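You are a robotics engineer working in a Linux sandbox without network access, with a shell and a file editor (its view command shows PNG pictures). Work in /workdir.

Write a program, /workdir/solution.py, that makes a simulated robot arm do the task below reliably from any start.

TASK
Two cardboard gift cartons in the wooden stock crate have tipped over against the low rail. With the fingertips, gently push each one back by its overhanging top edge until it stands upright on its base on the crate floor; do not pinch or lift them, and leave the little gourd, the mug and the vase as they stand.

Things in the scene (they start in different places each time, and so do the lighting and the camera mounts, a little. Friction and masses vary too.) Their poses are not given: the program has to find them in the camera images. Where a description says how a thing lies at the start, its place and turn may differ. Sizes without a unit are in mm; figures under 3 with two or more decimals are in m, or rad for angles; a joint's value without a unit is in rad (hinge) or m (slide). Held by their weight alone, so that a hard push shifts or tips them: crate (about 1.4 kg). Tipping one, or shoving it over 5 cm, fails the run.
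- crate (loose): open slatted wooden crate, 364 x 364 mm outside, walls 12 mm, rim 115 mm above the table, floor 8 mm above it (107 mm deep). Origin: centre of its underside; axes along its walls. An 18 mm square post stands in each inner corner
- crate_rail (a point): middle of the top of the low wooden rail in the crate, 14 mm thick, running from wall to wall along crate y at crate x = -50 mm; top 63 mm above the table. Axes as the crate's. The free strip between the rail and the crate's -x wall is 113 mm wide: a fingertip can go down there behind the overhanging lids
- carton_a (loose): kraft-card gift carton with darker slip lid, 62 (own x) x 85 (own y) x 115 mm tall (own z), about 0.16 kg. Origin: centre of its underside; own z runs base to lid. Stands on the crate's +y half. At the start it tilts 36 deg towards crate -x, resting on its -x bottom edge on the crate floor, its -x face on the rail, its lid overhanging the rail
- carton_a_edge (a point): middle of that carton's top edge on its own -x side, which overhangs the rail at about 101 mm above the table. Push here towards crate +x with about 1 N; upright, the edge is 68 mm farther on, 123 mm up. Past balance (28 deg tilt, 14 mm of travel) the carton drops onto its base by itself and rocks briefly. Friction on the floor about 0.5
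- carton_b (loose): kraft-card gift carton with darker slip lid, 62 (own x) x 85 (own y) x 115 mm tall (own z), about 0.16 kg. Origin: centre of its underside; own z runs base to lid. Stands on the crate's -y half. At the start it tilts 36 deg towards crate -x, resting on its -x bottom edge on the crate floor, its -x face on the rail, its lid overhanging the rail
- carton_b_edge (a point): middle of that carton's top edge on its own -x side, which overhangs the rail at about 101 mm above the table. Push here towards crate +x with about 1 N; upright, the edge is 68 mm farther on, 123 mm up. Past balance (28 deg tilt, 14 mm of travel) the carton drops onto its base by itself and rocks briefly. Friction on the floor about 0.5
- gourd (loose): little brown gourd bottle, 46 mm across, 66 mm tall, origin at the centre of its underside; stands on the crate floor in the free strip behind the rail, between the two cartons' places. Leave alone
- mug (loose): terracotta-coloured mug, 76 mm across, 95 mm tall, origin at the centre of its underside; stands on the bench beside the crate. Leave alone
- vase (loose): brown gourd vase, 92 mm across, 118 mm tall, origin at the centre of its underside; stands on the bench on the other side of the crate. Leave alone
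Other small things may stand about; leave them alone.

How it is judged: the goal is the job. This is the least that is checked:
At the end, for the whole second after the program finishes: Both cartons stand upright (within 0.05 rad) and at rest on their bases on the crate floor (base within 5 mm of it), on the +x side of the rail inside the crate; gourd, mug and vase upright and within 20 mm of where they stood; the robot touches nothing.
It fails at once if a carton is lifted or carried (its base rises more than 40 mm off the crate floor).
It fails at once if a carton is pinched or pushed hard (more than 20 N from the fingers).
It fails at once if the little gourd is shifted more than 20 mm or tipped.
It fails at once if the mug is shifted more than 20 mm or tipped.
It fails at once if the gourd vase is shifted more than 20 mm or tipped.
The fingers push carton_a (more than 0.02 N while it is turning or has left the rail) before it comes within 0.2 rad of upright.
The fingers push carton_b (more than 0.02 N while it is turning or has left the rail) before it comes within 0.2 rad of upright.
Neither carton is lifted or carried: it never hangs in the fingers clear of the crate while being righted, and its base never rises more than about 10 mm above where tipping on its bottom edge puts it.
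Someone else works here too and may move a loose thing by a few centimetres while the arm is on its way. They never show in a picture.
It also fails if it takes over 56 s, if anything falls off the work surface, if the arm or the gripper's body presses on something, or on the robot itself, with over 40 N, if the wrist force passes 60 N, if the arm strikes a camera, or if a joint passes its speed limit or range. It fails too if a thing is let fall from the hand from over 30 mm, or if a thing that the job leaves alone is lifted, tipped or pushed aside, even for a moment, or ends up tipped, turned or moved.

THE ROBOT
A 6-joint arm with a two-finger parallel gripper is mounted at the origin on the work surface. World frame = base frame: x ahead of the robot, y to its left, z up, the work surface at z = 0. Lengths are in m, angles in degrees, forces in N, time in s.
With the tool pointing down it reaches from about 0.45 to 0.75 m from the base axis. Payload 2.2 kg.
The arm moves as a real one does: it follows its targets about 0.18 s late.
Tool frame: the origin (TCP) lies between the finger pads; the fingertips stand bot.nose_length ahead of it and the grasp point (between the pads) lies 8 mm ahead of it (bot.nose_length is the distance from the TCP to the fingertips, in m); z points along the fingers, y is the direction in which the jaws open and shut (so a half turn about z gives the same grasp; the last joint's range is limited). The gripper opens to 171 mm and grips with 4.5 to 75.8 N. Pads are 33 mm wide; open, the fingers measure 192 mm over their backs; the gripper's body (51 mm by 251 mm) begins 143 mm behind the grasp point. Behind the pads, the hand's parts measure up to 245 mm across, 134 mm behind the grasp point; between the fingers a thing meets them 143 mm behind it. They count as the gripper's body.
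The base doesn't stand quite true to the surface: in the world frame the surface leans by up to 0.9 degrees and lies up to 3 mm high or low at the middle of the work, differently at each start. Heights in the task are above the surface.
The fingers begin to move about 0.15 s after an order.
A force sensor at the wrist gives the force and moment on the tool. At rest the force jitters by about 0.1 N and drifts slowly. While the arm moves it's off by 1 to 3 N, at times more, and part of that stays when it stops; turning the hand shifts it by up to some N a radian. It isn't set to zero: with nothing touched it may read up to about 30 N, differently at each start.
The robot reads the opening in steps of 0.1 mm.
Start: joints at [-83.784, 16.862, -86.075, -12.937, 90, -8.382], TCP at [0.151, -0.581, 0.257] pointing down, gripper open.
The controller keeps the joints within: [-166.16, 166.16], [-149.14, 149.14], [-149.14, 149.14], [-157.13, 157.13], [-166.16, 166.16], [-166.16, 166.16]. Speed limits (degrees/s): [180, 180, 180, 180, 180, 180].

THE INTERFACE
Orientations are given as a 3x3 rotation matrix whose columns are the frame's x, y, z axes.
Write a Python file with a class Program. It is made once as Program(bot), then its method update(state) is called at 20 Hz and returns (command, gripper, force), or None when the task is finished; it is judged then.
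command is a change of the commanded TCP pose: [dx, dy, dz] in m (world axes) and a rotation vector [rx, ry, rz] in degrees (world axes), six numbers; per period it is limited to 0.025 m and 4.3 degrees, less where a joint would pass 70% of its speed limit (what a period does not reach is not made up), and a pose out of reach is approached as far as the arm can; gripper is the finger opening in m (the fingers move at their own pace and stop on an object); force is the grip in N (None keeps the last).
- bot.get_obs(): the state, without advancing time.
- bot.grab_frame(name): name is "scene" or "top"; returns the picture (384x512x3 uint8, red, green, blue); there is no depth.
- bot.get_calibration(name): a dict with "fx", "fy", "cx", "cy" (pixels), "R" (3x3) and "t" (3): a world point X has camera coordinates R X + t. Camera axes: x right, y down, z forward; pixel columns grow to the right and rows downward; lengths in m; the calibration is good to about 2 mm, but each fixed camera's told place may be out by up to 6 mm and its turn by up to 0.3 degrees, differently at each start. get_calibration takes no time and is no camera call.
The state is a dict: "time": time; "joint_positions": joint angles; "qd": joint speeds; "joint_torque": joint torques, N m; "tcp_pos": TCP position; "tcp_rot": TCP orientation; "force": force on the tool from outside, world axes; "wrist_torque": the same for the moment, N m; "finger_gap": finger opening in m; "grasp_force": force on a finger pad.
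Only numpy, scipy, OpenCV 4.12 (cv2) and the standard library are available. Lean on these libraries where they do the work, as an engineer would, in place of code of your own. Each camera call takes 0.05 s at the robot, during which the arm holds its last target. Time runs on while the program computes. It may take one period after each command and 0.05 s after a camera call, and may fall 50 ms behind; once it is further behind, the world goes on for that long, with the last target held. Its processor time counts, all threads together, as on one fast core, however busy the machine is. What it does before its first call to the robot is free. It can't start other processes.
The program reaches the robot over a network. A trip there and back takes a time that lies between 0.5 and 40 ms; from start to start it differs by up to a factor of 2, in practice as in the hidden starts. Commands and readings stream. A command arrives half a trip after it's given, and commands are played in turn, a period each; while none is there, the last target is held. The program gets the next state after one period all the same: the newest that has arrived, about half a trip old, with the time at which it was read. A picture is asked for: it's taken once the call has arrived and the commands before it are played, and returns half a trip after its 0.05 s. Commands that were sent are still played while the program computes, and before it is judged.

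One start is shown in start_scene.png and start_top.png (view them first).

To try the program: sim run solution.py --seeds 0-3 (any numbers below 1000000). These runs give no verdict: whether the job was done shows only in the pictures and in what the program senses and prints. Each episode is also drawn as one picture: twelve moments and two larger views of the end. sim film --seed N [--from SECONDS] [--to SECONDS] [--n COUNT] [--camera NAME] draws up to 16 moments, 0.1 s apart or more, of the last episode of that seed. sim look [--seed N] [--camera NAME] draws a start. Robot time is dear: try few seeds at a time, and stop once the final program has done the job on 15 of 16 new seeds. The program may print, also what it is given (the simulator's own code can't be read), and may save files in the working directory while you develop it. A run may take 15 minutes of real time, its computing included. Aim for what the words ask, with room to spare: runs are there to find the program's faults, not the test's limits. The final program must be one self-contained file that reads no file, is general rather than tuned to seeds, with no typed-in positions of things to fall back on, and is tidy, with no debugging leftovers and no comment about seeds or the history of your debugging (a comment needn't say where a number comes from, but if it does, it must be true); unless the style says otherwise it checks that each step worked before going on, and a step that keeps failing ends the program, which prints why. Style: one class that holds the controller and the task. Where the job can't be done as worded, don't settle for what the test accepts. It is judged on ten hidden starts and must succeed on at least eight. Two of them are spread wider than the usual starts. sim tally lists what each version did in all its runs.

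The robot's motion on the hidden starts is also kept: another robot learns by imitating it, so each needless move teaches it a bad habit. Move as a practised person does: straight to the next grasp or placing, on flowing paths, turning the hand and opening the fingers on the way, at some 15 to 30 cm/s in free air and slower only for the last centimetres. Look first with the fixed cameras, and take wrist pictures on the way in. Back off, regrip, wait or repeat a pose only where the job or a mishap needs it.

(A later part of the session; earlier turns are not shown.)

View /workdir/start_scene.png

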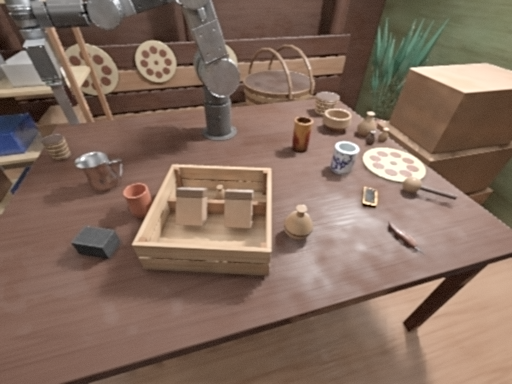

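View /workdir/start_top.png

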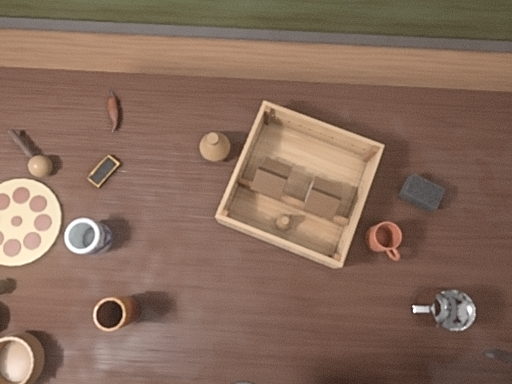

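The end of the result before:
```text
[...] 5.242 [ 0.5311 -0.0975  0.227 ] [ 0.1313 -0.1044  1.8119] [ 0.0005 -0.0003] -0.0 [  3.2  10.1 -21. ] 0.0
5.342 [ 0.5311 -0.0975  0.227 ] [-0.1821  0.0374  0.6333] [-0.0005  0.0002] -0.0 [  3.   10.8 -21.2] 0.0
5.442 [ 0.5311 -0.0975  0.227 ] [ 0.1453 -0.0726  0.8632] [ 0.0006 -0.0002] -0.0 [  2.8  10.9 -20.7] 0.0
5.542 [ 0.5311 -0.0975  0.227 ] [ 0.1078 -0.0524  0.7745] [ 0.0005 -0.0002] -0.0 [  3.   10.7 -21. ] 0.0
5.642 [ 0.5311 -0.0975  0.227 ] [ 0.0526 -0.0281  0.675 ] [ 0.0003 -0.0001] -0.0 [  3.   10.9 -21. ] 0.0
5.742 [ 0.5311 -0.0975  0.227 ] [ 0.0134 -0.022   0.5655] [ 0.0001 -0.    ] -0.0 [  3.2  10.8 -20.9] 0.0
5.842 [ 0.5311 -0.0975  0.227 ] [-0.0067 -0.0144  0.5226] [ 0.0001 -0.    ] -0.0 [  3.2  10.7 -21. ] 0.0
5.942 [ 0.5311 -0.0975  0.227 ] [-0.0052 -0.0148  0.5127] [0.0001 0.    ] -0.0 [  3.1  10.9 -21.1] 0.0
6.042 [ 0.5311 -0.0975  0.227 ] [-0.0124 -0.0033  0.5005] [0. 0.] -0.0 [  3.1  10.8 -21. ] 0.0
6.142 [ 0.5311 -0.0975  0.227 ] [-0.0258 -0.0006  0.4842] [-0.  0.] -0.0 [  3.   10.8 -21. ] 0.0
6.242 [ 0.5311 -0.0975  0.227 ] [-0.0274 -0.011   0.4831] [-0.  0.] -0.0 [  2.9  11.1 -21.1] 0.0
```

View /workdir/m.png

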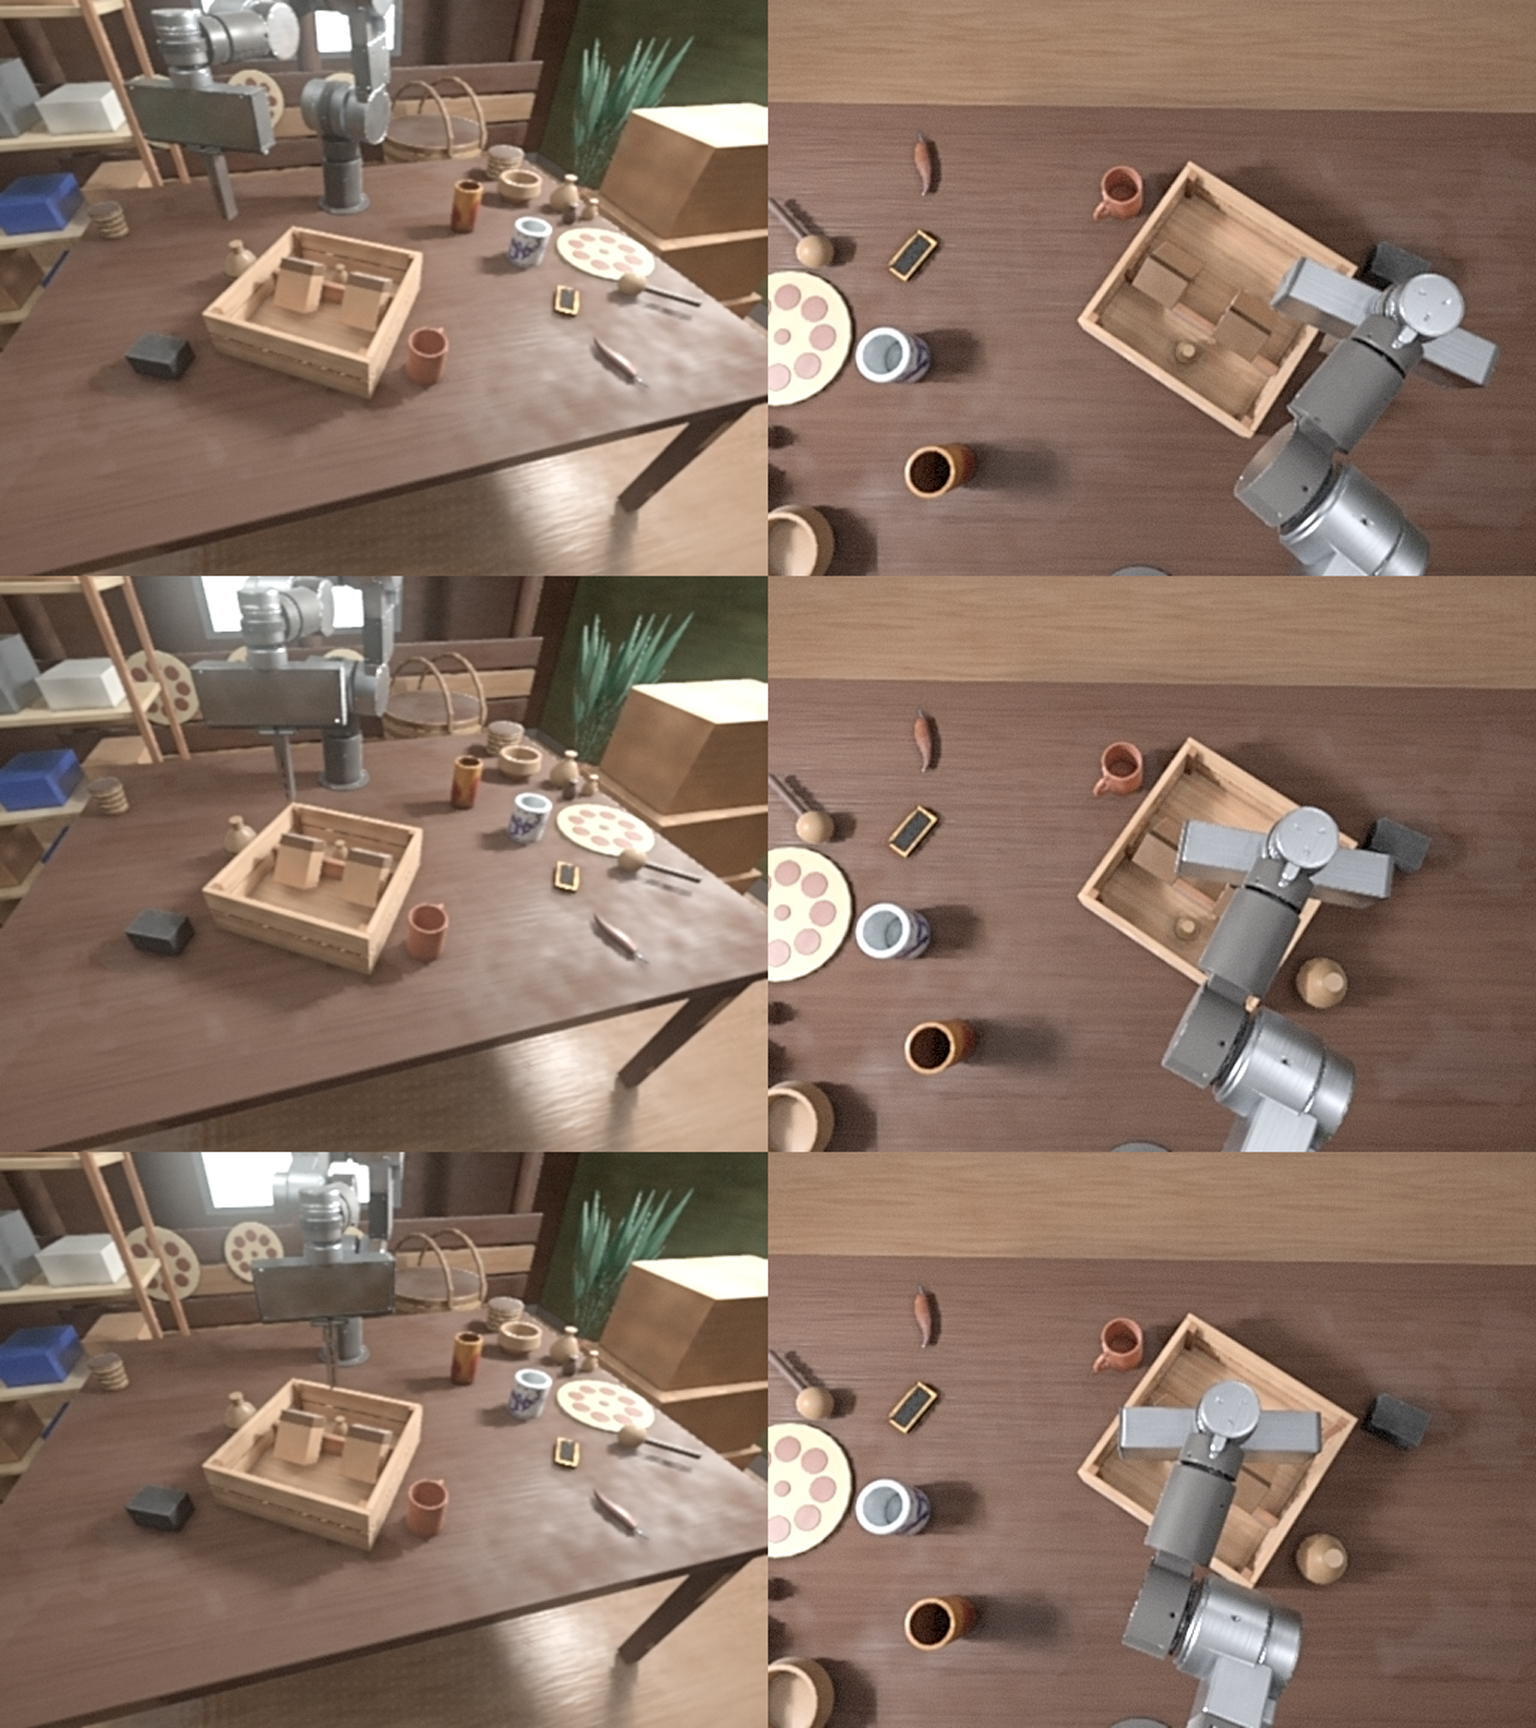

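```bash
cd /workdir; python3 - <<'E'
import pickle,numpy as np,cv2
log,fr=pickle.load(open('mv.pkl','rb'))
out=[]
for f in (fr[0],fr[1],fr[2],fr[-1]):
    im,c=f['scene'];st=f['st']
    def pr(X):
        q=c['R']@X+c['t'];return np.array([c['fx']*q[0]/q[2]+c['cx'],c['fy']*q[1]/q[2]+c['cy']])
    u=pr(st['tcp_pos']).astype(int);x0=max(u[0]-35,0);y0=u[1]-60
    z=cv2.resize(im[y0:y0+80,x0:x0+60],None,fx=8,fy=8,interpolation=cv2.INTER_CUBIC)
    if f is fr[0] or f is fr[-1]:
      for sx in(-1,1):
        for sy in (-1,1):
            p=(pr(st['tcp_pos']+st['tcp_rot']@[sx*.0165,sy*(st['finger_gap']/2+.003),.019])-[x0,y0]+.5)*8
            cv2.circle(z,tuple(p.astype(int)),2,(0,255,0),-1)
    out.append(z)
cv2.imwrite('m.png',np.hstack(out)[:,:,::-1])
E
```

View /workdir/m.png

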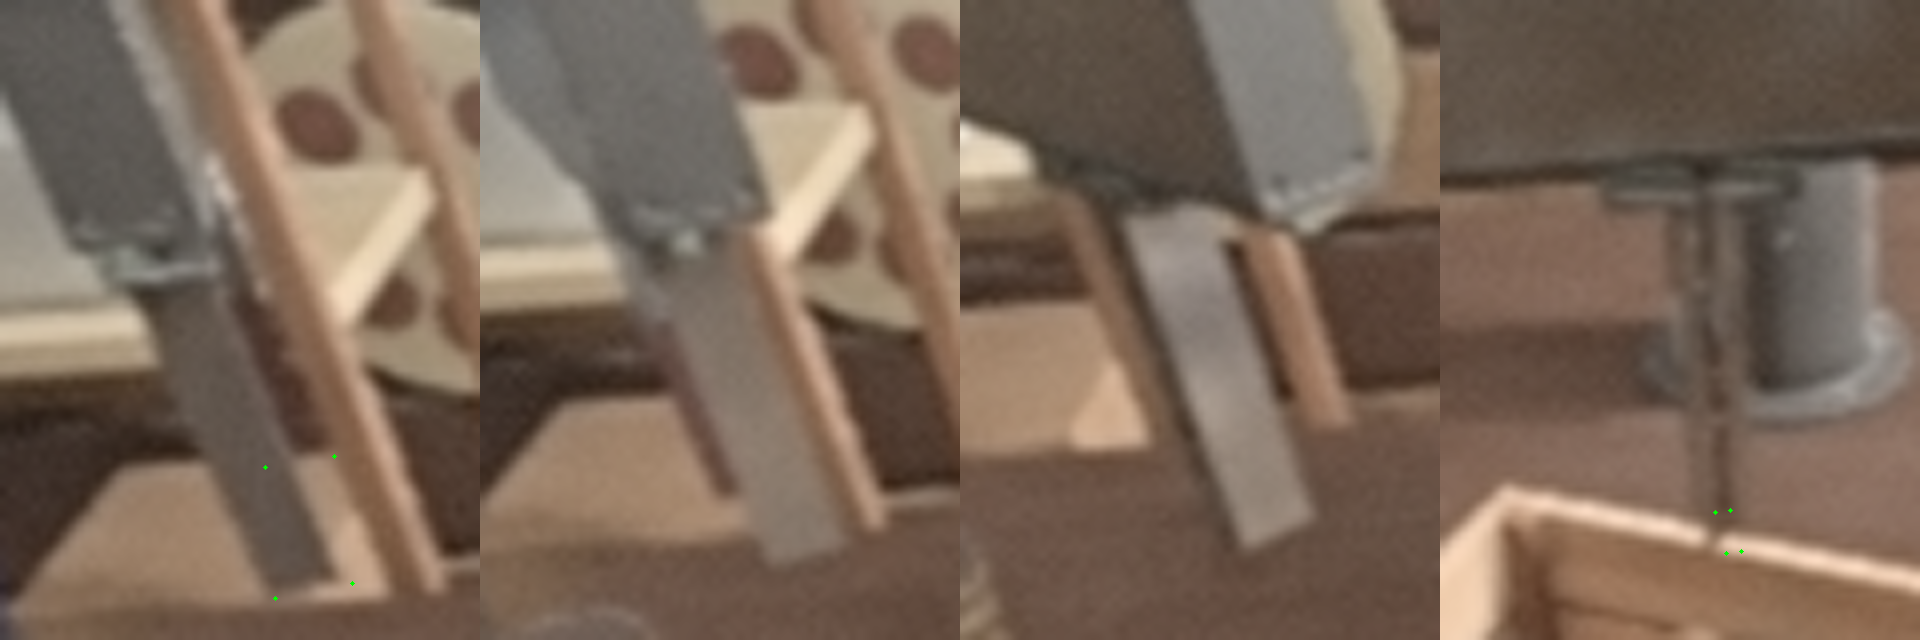

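```bash
cd /workdir; cat > solution.py <<'E'
"""Stand the two leaning gift cartons in the stock crate back on their bases.

Edge models of the crate and the cartons are fitted to the fixed cameras'
pictures. The nearly shut fingers go down behind each overhanging lid and push
its edge along the arc it swings on, until the carton falls onto its base.
"""
from itertools import product

import cv2
import numpy as np
from scipy.optimize import least_squares
from scipy.spatial.transform import Rotation

# Crate, in its own frame (m).
CRATE_HALF, CRATE_INNER, RIM_Z, FLOOR_Z = 0.182, 0.170, 0.115, 0.008
RAIL_FACE_X, RAIL_Z = -0.043, 0.063
# Carton (m, rad). Its pose in the crate is (x, y, yaw, tilt), where x, y is
# the middle of the bottom edge that it tips on.
DEPTH, WIDTH, HEIGHT, LID = 0.062, 0.085, 0.115, 0.022
LEAN = np.radians(36)
SIDES = {"carton_a": 1, "carton_b": -1}


class Program:
    def __init__(self, bot):
        self.bot = bot
        self.cameras = {}
        self.crate_rot = self.crate_pos = None
        self.outline = self.carton_outline()

    # ---------------------------------------------------------------- pictures

    def take_picture(self, name):
        """Return the picture's log colours and their gradients."""
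        if name not in self.cameras:
            c = self.bot.get_calibration(name)
            self.cameras[name] = dict(
                focal=np.array([c["fx"], c["fy"]]), centre=np.array([c["cx"], c["cy"]]),
                rot=np.array(c["R"]), pos=-np.array(c["R"]).T @ c["t"])
        image = cv2.GaussianBlur(self.bot.grab_frame(name).astype(np.float32), (0, 0), 0.6)
        image = cv2.log(image + 20)
        return dict(camera=self.cameras[name], image=image,
                    du=cv2.Sobel(image, -1, 1, 0, scale=1 / 8),
                    dv=cv2.Sobel(image, -1, 0, 1, scale=1 / 8))

    @staticmethod
    def project(camera, points):
        local = (points - camera["pos"]) @ camera["rot"].T
        return local[..., :2] / local[..., 2:] * camera["focal"] + camera["centre"]

    @staticmethod
    def sample(image, pixels):
        """Interpolate an image at an array of pixels with two or more leading axes."""
        flat = pixels.reshape(len(pixels), -1, 2).astype(np.float32)
        return cv2.remap(image, flat, None, cv2.INTER_LINEAR).reshape(*pixels.shape[:-1], -1)

    def slope(self, view, pixels, normals):
        """Colour gradient at the pixels, along the normals."""
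        return (self.sample(view["du"], pixels) * normals[..., :1]
                + self.sample(view["dv"], pixels) * normals[..., 1:])

    @staticmethod
    def normals(tangents):
        unit = tangents / (np.linalg.norm(tangents, axis=-1, keepdims=True) + 1e-9)
        return unit[..., ::-1] * [1, -1]

    def to_world(self, points):
        return points @ self.crate_rot.T + self.crate_pos

    def to_crate(self, points):
        return (points - self.crate_pos) @ self.crate_rot

    # ------------------------------------------------------------------- crate

    def spot_crate(self, view):
        """Match the bright square rim in a plan view; yaw is modulo a quarter turn."""
        cell, reach = 0.005, 56
        xs, ys = np.arange(0.05, 1.2, cell), np.arange(-0.75, 0.75, cell)
        plane = np.stack(np.broadcast_arrays(xs[:, None], ys, RIM_Z), -1)
        plan = self.sample(view["image"], self.project(view["camera"], plane)).sum(-1)
        plan = np.minimum(cv2.morphologyEx(plan, cv2.MORPH_TOPHAT, np.ones((7, 7))), 1.0)
        x, y = np.mgrid[-reach:reach + 1, -reach:reach + 1] * cell
        best = (-np.inf,)
        for yaw in np.radians(np.arange(-45, 45, 3)):
            c, s = np.cos(yaw), np.sin(yaw)
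            out = np.maximum(abs(c * x + s * y), abs(c * y - s * x)) - CRATE_HALF
            rim, beside = abs(out + 0.006) < 0.006, abs(out - 0.012) < 0.006
            template = (rim / rim.sum() - beside / beside.sum()).astype(np.float32)
            _, score, _, (j, i) = cv2.minMaxLoc(cv2.matchTemplate(plan, template, cv2.TM_CCORR))
            best = max(best, (score, xs[i + reach], ys[j + reach], yaw))
        self.crate_pos = np.array([best[1], best[2], 0.0])
        self.crate_rot = Rotation.from_euler("z", best[3]).as_matrix()

    def crate_edges(self, camera):
        """Points on the crate's visible edges and their image normals, towards the bright side."""
        eye = self.to_crate(camera["pos"])
        along = np.linspace(-0.155, 0.155, 14)[:, None]
        points, normals = [], []
        for out in np.array([[1, 0, 0], [0, 1, 0], [-1, 0, 0], [0, -1, 0]]):
            way = np.cross([0, 0, 1], out)
            edges = [(CRATE_HALF, RIM_Z, -1), (CRATE_INNER, RIM_Z, 1)]
            if eye @ out > CRATE_HALF + 0.1:
                edges.append((CRATE_HALF, 0.0, -1))
            for half, z, sign in edges:
                line = half * out + along * way + [0, 0, z]
                pixels = self.project(camera, self.to_world(line))
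                points.append(line)
                normals.append(-sign * self.normals(np.gradient(pixels, axis=0)))
        return np.concatenate(points), np.concatenate(normals)

    def match_edges(self, view, span):
        """Find the strongest edge within span pixels of each crate edge point."""
        points, normals = self.crate_edges(view["camera"])
        pixels = self.project(view["camera"], self.to_world(points))
        offsets = np.arange(-span, span + 0.1, 0.25)
        probes = pixels[:, None] + offsets[:, None] * normals[:, None]
        response = self.slope(view, probes, normals[:, None]) @ [0.5, 0.5, 0]
        peak = response.argmax(1)
        weight = np.clip(response.max(1) / 0.12, 0, 1) * (peak > 0) * (peak < len(offsets) - 1)
        return points, normals, probes[np.arange(len(peak)), peak], weight

    def fit_crate(self, views, calibrate):
        """Refine the crate's pose; return the share of edge points that then fit.

        With calibrate, the surface's height and lean and the cameras' mounts
        are adjusted too, each held back by its stated tolerance.
        """
        spread = [0.05, 0.05, 0.1]
        if calibrate:
            spread += [0.002, 0.007, 0.007] + ([0.003] * 3 + [0.0025] * 3) * len(views)
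        rot, pos = self.crate_rot, self.crate_pos
        told = [dict(view["camera"]) for view in views]

        def apply(x):
            d = np.zeros((1 + len(views)) * 6)
            d[:len(x)] = x * spread
            d = d.reshape(-1, 6)
            d[0] = d[0, [0, 1, 3, 4, 5, 2]]
            turns = Rotation.from_rotvec(d[:, 3:]).as_matrix()
            self.crate_pos, self.crate_rot = pos + d[0, :3], turns[0] @ rot
            for view, camera, shift, turn in zip(views, told, d[1:, :3], turns[1:]):
                view["camera"].update(pos=camera["pos"] + shift, rot=turn @ camera["rot"])

        def misfit(matches):
            return np.concatenate([
                ((self.project(view["camera"], self.to_world(points)) - found) * normals).sum(1)
                for view, (points, normals, found, _) in zip(views, matches)])

        def residuals(x, matches, weight):
            apply(x)
            error = misfit(matches)
            return np.r_[weight * error / (1 + (error / 0.7) ** 2) ** 0.35, x]

        x = np.zeros(len(spread))
        for span in (5, 2.5) if calibrate else (2.5,):
            matches = [self.match_edges(view, span) for view in views]
            weight = np.concatenate([match[3] for match in matches])
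            x = least_squares(residuals, x, args=(matches, weight), method="lm", ftol=1e-3).x
            apply(x)
        return np.mean((abs(misfit(matches)) < 1) & (weight > 0.2))

    # ----------------------------------------------------------------- cartons

    @staticmethod
    def carton_outline():
        """Half-edges of a carton and its lid: end points and the normals of the two faces."""
        eye, ends, faces = np.eye(3), [], []
        size = np.array([DEPTH, WIDTH, HEIGHT])
        middle = np.array([DEPTH / 2, 0, HEIGHT / 2])
        lines = []
        for axis, a, b in product(range(3), (-1, 1), (-1, 1)):
            m, n = a * eye[axis - 1], b * eye[axis - 2]
            lines.append((middle + (m + n) * size / 2, axis, m, n))
        for axis, a in product(range(2), (-1, 1)):
            m = a * eye[1 - axis]
            lines.append((middle + m * size / 2 + [0, 0, HEIGHT / 2 - LID], axis, m, m))
        for (centre, axis, m, n), a in product(lines, (-1, 1)):
            ends.append(centre + np.outer([0.05, 0.42], a * eye[axis] * size))
            faces.append([m, n])
        return np.array(ends), np.array(faces)

    def carton_scores(self, view, poses):
        """How well the picture shows a carton's edges at each pose, from 0 to 1."""
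        ends, faces = self.outline
        rots = Rotation.from_euler("ZY", poses[:, 2:] * [1, -1]).as_matrix().transpose(0, 2, 1)
        bases = np.c_[poses[:, :2], np.full(len(poses), FLOOR_Z)]
        shape = (len(poses), *ends.shape)
        ends = (ends.reshape(-1, 3) @ rots + bases[:, None]).reshape(shape)
        faces = (faces.reshape(-1, 3) @ rots).reshape(shape)
        middles = ends.mean(2)
        sight = self.to_crate(view["camera"]["pos"]) - middles
        facing = np.einsum("nefk,nek->nef", faces, sight).max(-1) > 0
        at_rim = middles + sight * np.maximum(RIM_Z - middles[..., 2:], 0) / sight[..., 2:]
        seen = facing & (abs(at_rim[..., :2]).max(-1) < CRATE_INNER)
        pixels = self.project(view["camera"], self.to_world(ends))
        span = pixels[:, :, 1:] - pixels[:, :, :1]
        probes = pixels[:, :, :1] + np.linspace(0, 1, 4)[:, None] * span
        contrast = np.linalg.norm(self.slope(view, probes, self.normals(span)).mean(2), axis=-1)
        weight = seen * np.linalg.norm(span[:, :, 0], axis=-1)
        return (weight * contrast / (contrast + 0.06)).sum(1) / weight.sum(1)

    def best_carton(self, views, xs, ys, yaws, leaning):
        poses = np.array(list(product(xs, ys, yaws, [0.0])))
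        if leaning:
            poses[:, 3] = np.arctan2(poses[:, 0] - RAIL_FACE_X, RAIL_Z - FLOOR_Z)
        scores = np.mean([self.carton_scores(view, poses) for view in views], axis=0)
        return scores.max(), poses[scores.argmax()]
E
cat > off.py <<'E'
import pickle,glob,cv2,numpy as np,time,sys
from solution import *
cv2.setNumThreads(1)
np.set_printoptions(precision=4,suppress=True,linewidth=200)
class Bot:
    nose_length=.019
    def __init__(s,d): s.d=d
    def grab_frame(s,n): return s.d[n][0]
    def get_calibration(s,n): return s.d[n][1]
def draw(p,name,img,poses,S=5,h=80):
    cam=p.cameras[name];c=p.project(cam,p.to_world(np.array([0,0,.07]))).astype(int)
    if name=='top':h=100;S=4
    im=cv2.copyMakeBorder(img,200,200,200,200,0)
    z=cv2.resize(im[c[1]-h+200:c[1]+h+200,c[0]-h+200:c[0]+h+200],None,fx=S,fy=S,interpolation=cv2.INTER_CUBIC)
    f=lambda X:((p.project(cam,p.to_world(X))-c+h+.5)*S).astype(int)
    for q in f(p.crate_edges(cam)[0]): cv2.circle(z,tuple(q),2,(0,0,255),-1)
    for po in poses:
        R=Rotation.from_euler('ZY',po[2:]*[1,-1]).as_matrix();b=np.r_[po[:2],FLOOR_Z]
        for e,fa in zip(*p.outline):
            e=e@R.T+b
            if ((fa@R.T)@(p.to_crate(cam['pos'])-e[0])).max()>0:
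                for q in f(e): cv2.circle(z,tuple(q),2,(0,255,0),-1)
    return z
if __name__=='__main__':
  out=[]
  for f in sorted(glob.glob('data/*.pkl')):
    d=pickle.load(open(f,'rb'));p=Program(Bot(d));t0=time.time()
    vs=[p.take_picture(n) for n in('top','scene')];t1=time.time()
    p.spot_crate(vs[0]);c0=p.crate_pos.copy();t2=time.time()
    q=p.fit_crate(vs,True);t3=time.time()
    print('crate',c0,p.crate_pos,Rotation.from_matrix(p.crate_rot).as_euler('ZYX',degrees=True),round(q,2),np.diff([t0,t1,t2,t3]))
    poses=[]
    for s in(1,-1):
        r=[p.best_carton(v,np.arange(-.011,.012,.002),s*np.arange(.044,.127,.002),[0],True) for v in (vs,vs[:1],vs[1:])]
        u=p.best_carton(vs[1:],np.arange(-.011,.012,.002),s*np.arange(.044,.127,.002),[0],False)
        print('   ',*['%.2f %s'%(a,b[:2]*1000) for a,b in r+[u]]);poses.append(r[0][1])
    out.append(np.hstack([draw(p,n,d[n][0],poses) for n in('scene','top')]))
  for i in range(0,len(out),2): cv2.imwrite('o%d.png'%(i//2),np.vstack(out[i:i+2])[:,:,::-1])
E
python3 off.py
```

View /workdir/o1.png

```text
crate [ 0.485 -0.135  0.   ] [ 0.484  -0.1342  0.001 ] [-28.1696   0.2209   0.4349] 0.76 [0.0123 0.0412 0.0232]
    0.62 [-1. 92.] 0.60 [-3. 92.] 0.69 [-11.  92.] 0.55 [  5. 102.]
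    0.68 [ -5. -78.] 0.70 [ -3. -78.] 0.68 [ -9. -76.] 0.45 [ -1. -56.]
crate [ 0.575 -0.13   0.   ] [ 0.5779 -0.1355  0.0024] [-33.4287   0.2452   0.2273] 0.7 [0.0064 0.0357 0.0224]
    0.65 [ -7. 100.] 0.63 [ -5. 102.] 0.69 [ 3. 98.] 0.47 [ -3. 120.]
    0.65 [ -5. -68.] 0.62 [ -3. -68.] 0.72 [ -7. -70.] 0.43 [ -5. -52.]
crate [ 0.495 -0.025  0.   ] [ 0.4961 -0.0233 -0.    ] [ 5.6002 -0.2348  0.113 ] 0.72 [0.0064 0.0361 0.0179]
    0.66 [-7. 82.] 0.61 [-7. 80.] 0.72 [-7. 82.] 0.53 [-3. 80.]
    0.67 [ -7. -96.] 0.68 [ -7. -98.] 0.68 [ -5. -92.] 0.56 [   3. -122.]
crate [0.515 0.21  0.   ] [0.5166 0.2047 0.0004] [30.7811  0.2526  0.2915] 0.75 [0.0054 0.0337 0.0162]
    0.66 [-1. 82.] 0.74 [-3. 82.] 0.60 [-5. 76.] 0.33 [-1. 44.]
    0.68 [  -1. -100.] 0.77 [  -1. -100.] 0.59 [   1. -100.] 0.34 [   1. -122.]
crate [0.545 0.02  0.   ] [0.5451 0.0166 0.0012] [-14.9335   0.2844   0.2351] 0.7 [0.0049 0.0339 0.0173]
    0.70 [-1. 84.] 0.67 [-1. 84.] 0.76 [11. 82.] 0.52 [11. 80.]
    0.59 [  1. -66.] 0.57 [  1. -72.] 0.71 [ -5. -66.] 0.52 [  1. -64.]
crate [ 0.585 -0.06   0.   ] [ 0.5863 -0.0647  0.0013] [-28.9919   0.2587  -0.3038] 0.76 [0.0043 0.0342 0.0194]
    0.64 [-7. 82.] 0.65 [-5. 82.] 0.65 [-11.  84.] 0.49 [ 7. 96.]
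    0.71 [ -7. -84.] 0.75 [ -5. -84.] 0.72 [-11. -82.] 0.46 [ -1. -62.]
crate [ 0.51  -0.045  0.   ] [ 0.5118 -0.0487  0.0019] [-8.4611  0.186  -0.0932] 0.76 [0.0043 0.0332 0.0199]
    0.63 [-7. 88.] 0.64 [-3. 88.] 0.65 [-7. 90.] 0.46 [-9. 88.]
    0.70 [ -5. -96.] 0.70 [ -5. -98.] 0.73 [  -5. -102.] 0.51 [   5. -100.]
crate [0.635 0.08  0.   ] [0.6315 0.0831 0.0021] [-18.7962   0.0699   0.2421] 0.77 [0.0046 0.0344 0.0183]
    0.62 [ -5. 100.] 0.72 [-3. 98.] 0.61 [-11. 102.] 0.46 [ 9. 92.]
    0.62 [ -7. -82.] 0.64 [ -5. -82.] 0.64 [-11. -82.] 0.43 [  9. -80.]
crate [0.61  0.085 0.   ] [0.6143 0.084  0.0006] [19.7055  0.2707  0.1294] 0.78 [0.0049 0.0377 0.0208]
    0.64 [-7. 80.] 0.59 [-7. 86.] 0.72 [-11.  80.] 0.39 [-1. 60.]
    0.64 [ -3. -86.] 0.62 [  1. -90.] 0.70 [ -9. -84.] 0.40 [   1. -114.]
crate [ 0.585 -0.01   0.   ] [ 0.5866 -0.0134  0.0009] [-24.1795   0.2955   0.0434] 0.79 [0.005  0.0373 0.019 ]
    0.63 [-3. 78.] 0.67 [-3. 72.] 0.62 [-3. 78.] 0.52 [ 1. 82.]
    0.66 [ -3. -72.] 0.71 [ -5. -72.] 0.63 [ -3. -70.] 0.44 [  1. -54.]
crate [ 0.65  -0.045  0.   ] [ 0.647  -0.0456  0.0012] [19.1144  0.3117  0.1363] 0.83 [0.0038 0.0364 0.0182]
    0.69 [-3. 98.] 0.66 [ -3. 100.] 0.74 [-7. 96.] 0.47 [-1. 78.]
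    0.60 [ -3. -88.] 0.58 [ -1. -88.] 0.63 [ -7. -86.] 0.44 [ -1. -94.]
crate [ 0.51 -0.1   0.  ] [ 0.5116 -0.1043  0.0005] [-32.3769   0.0657  -0.009 ] 0.74 [0.0055 0.0366 0.0163]
    0.64 [ -7. 100.] 0.62 [ -1. 102.] 0.72 [-11.  98.] 0.52 [ -3. 118.]
    0.68 [ -5. -76.] 0.70 [ -3. -76.] 0.68 [-11. -84.] 0.46 [ -5. -56.]
```

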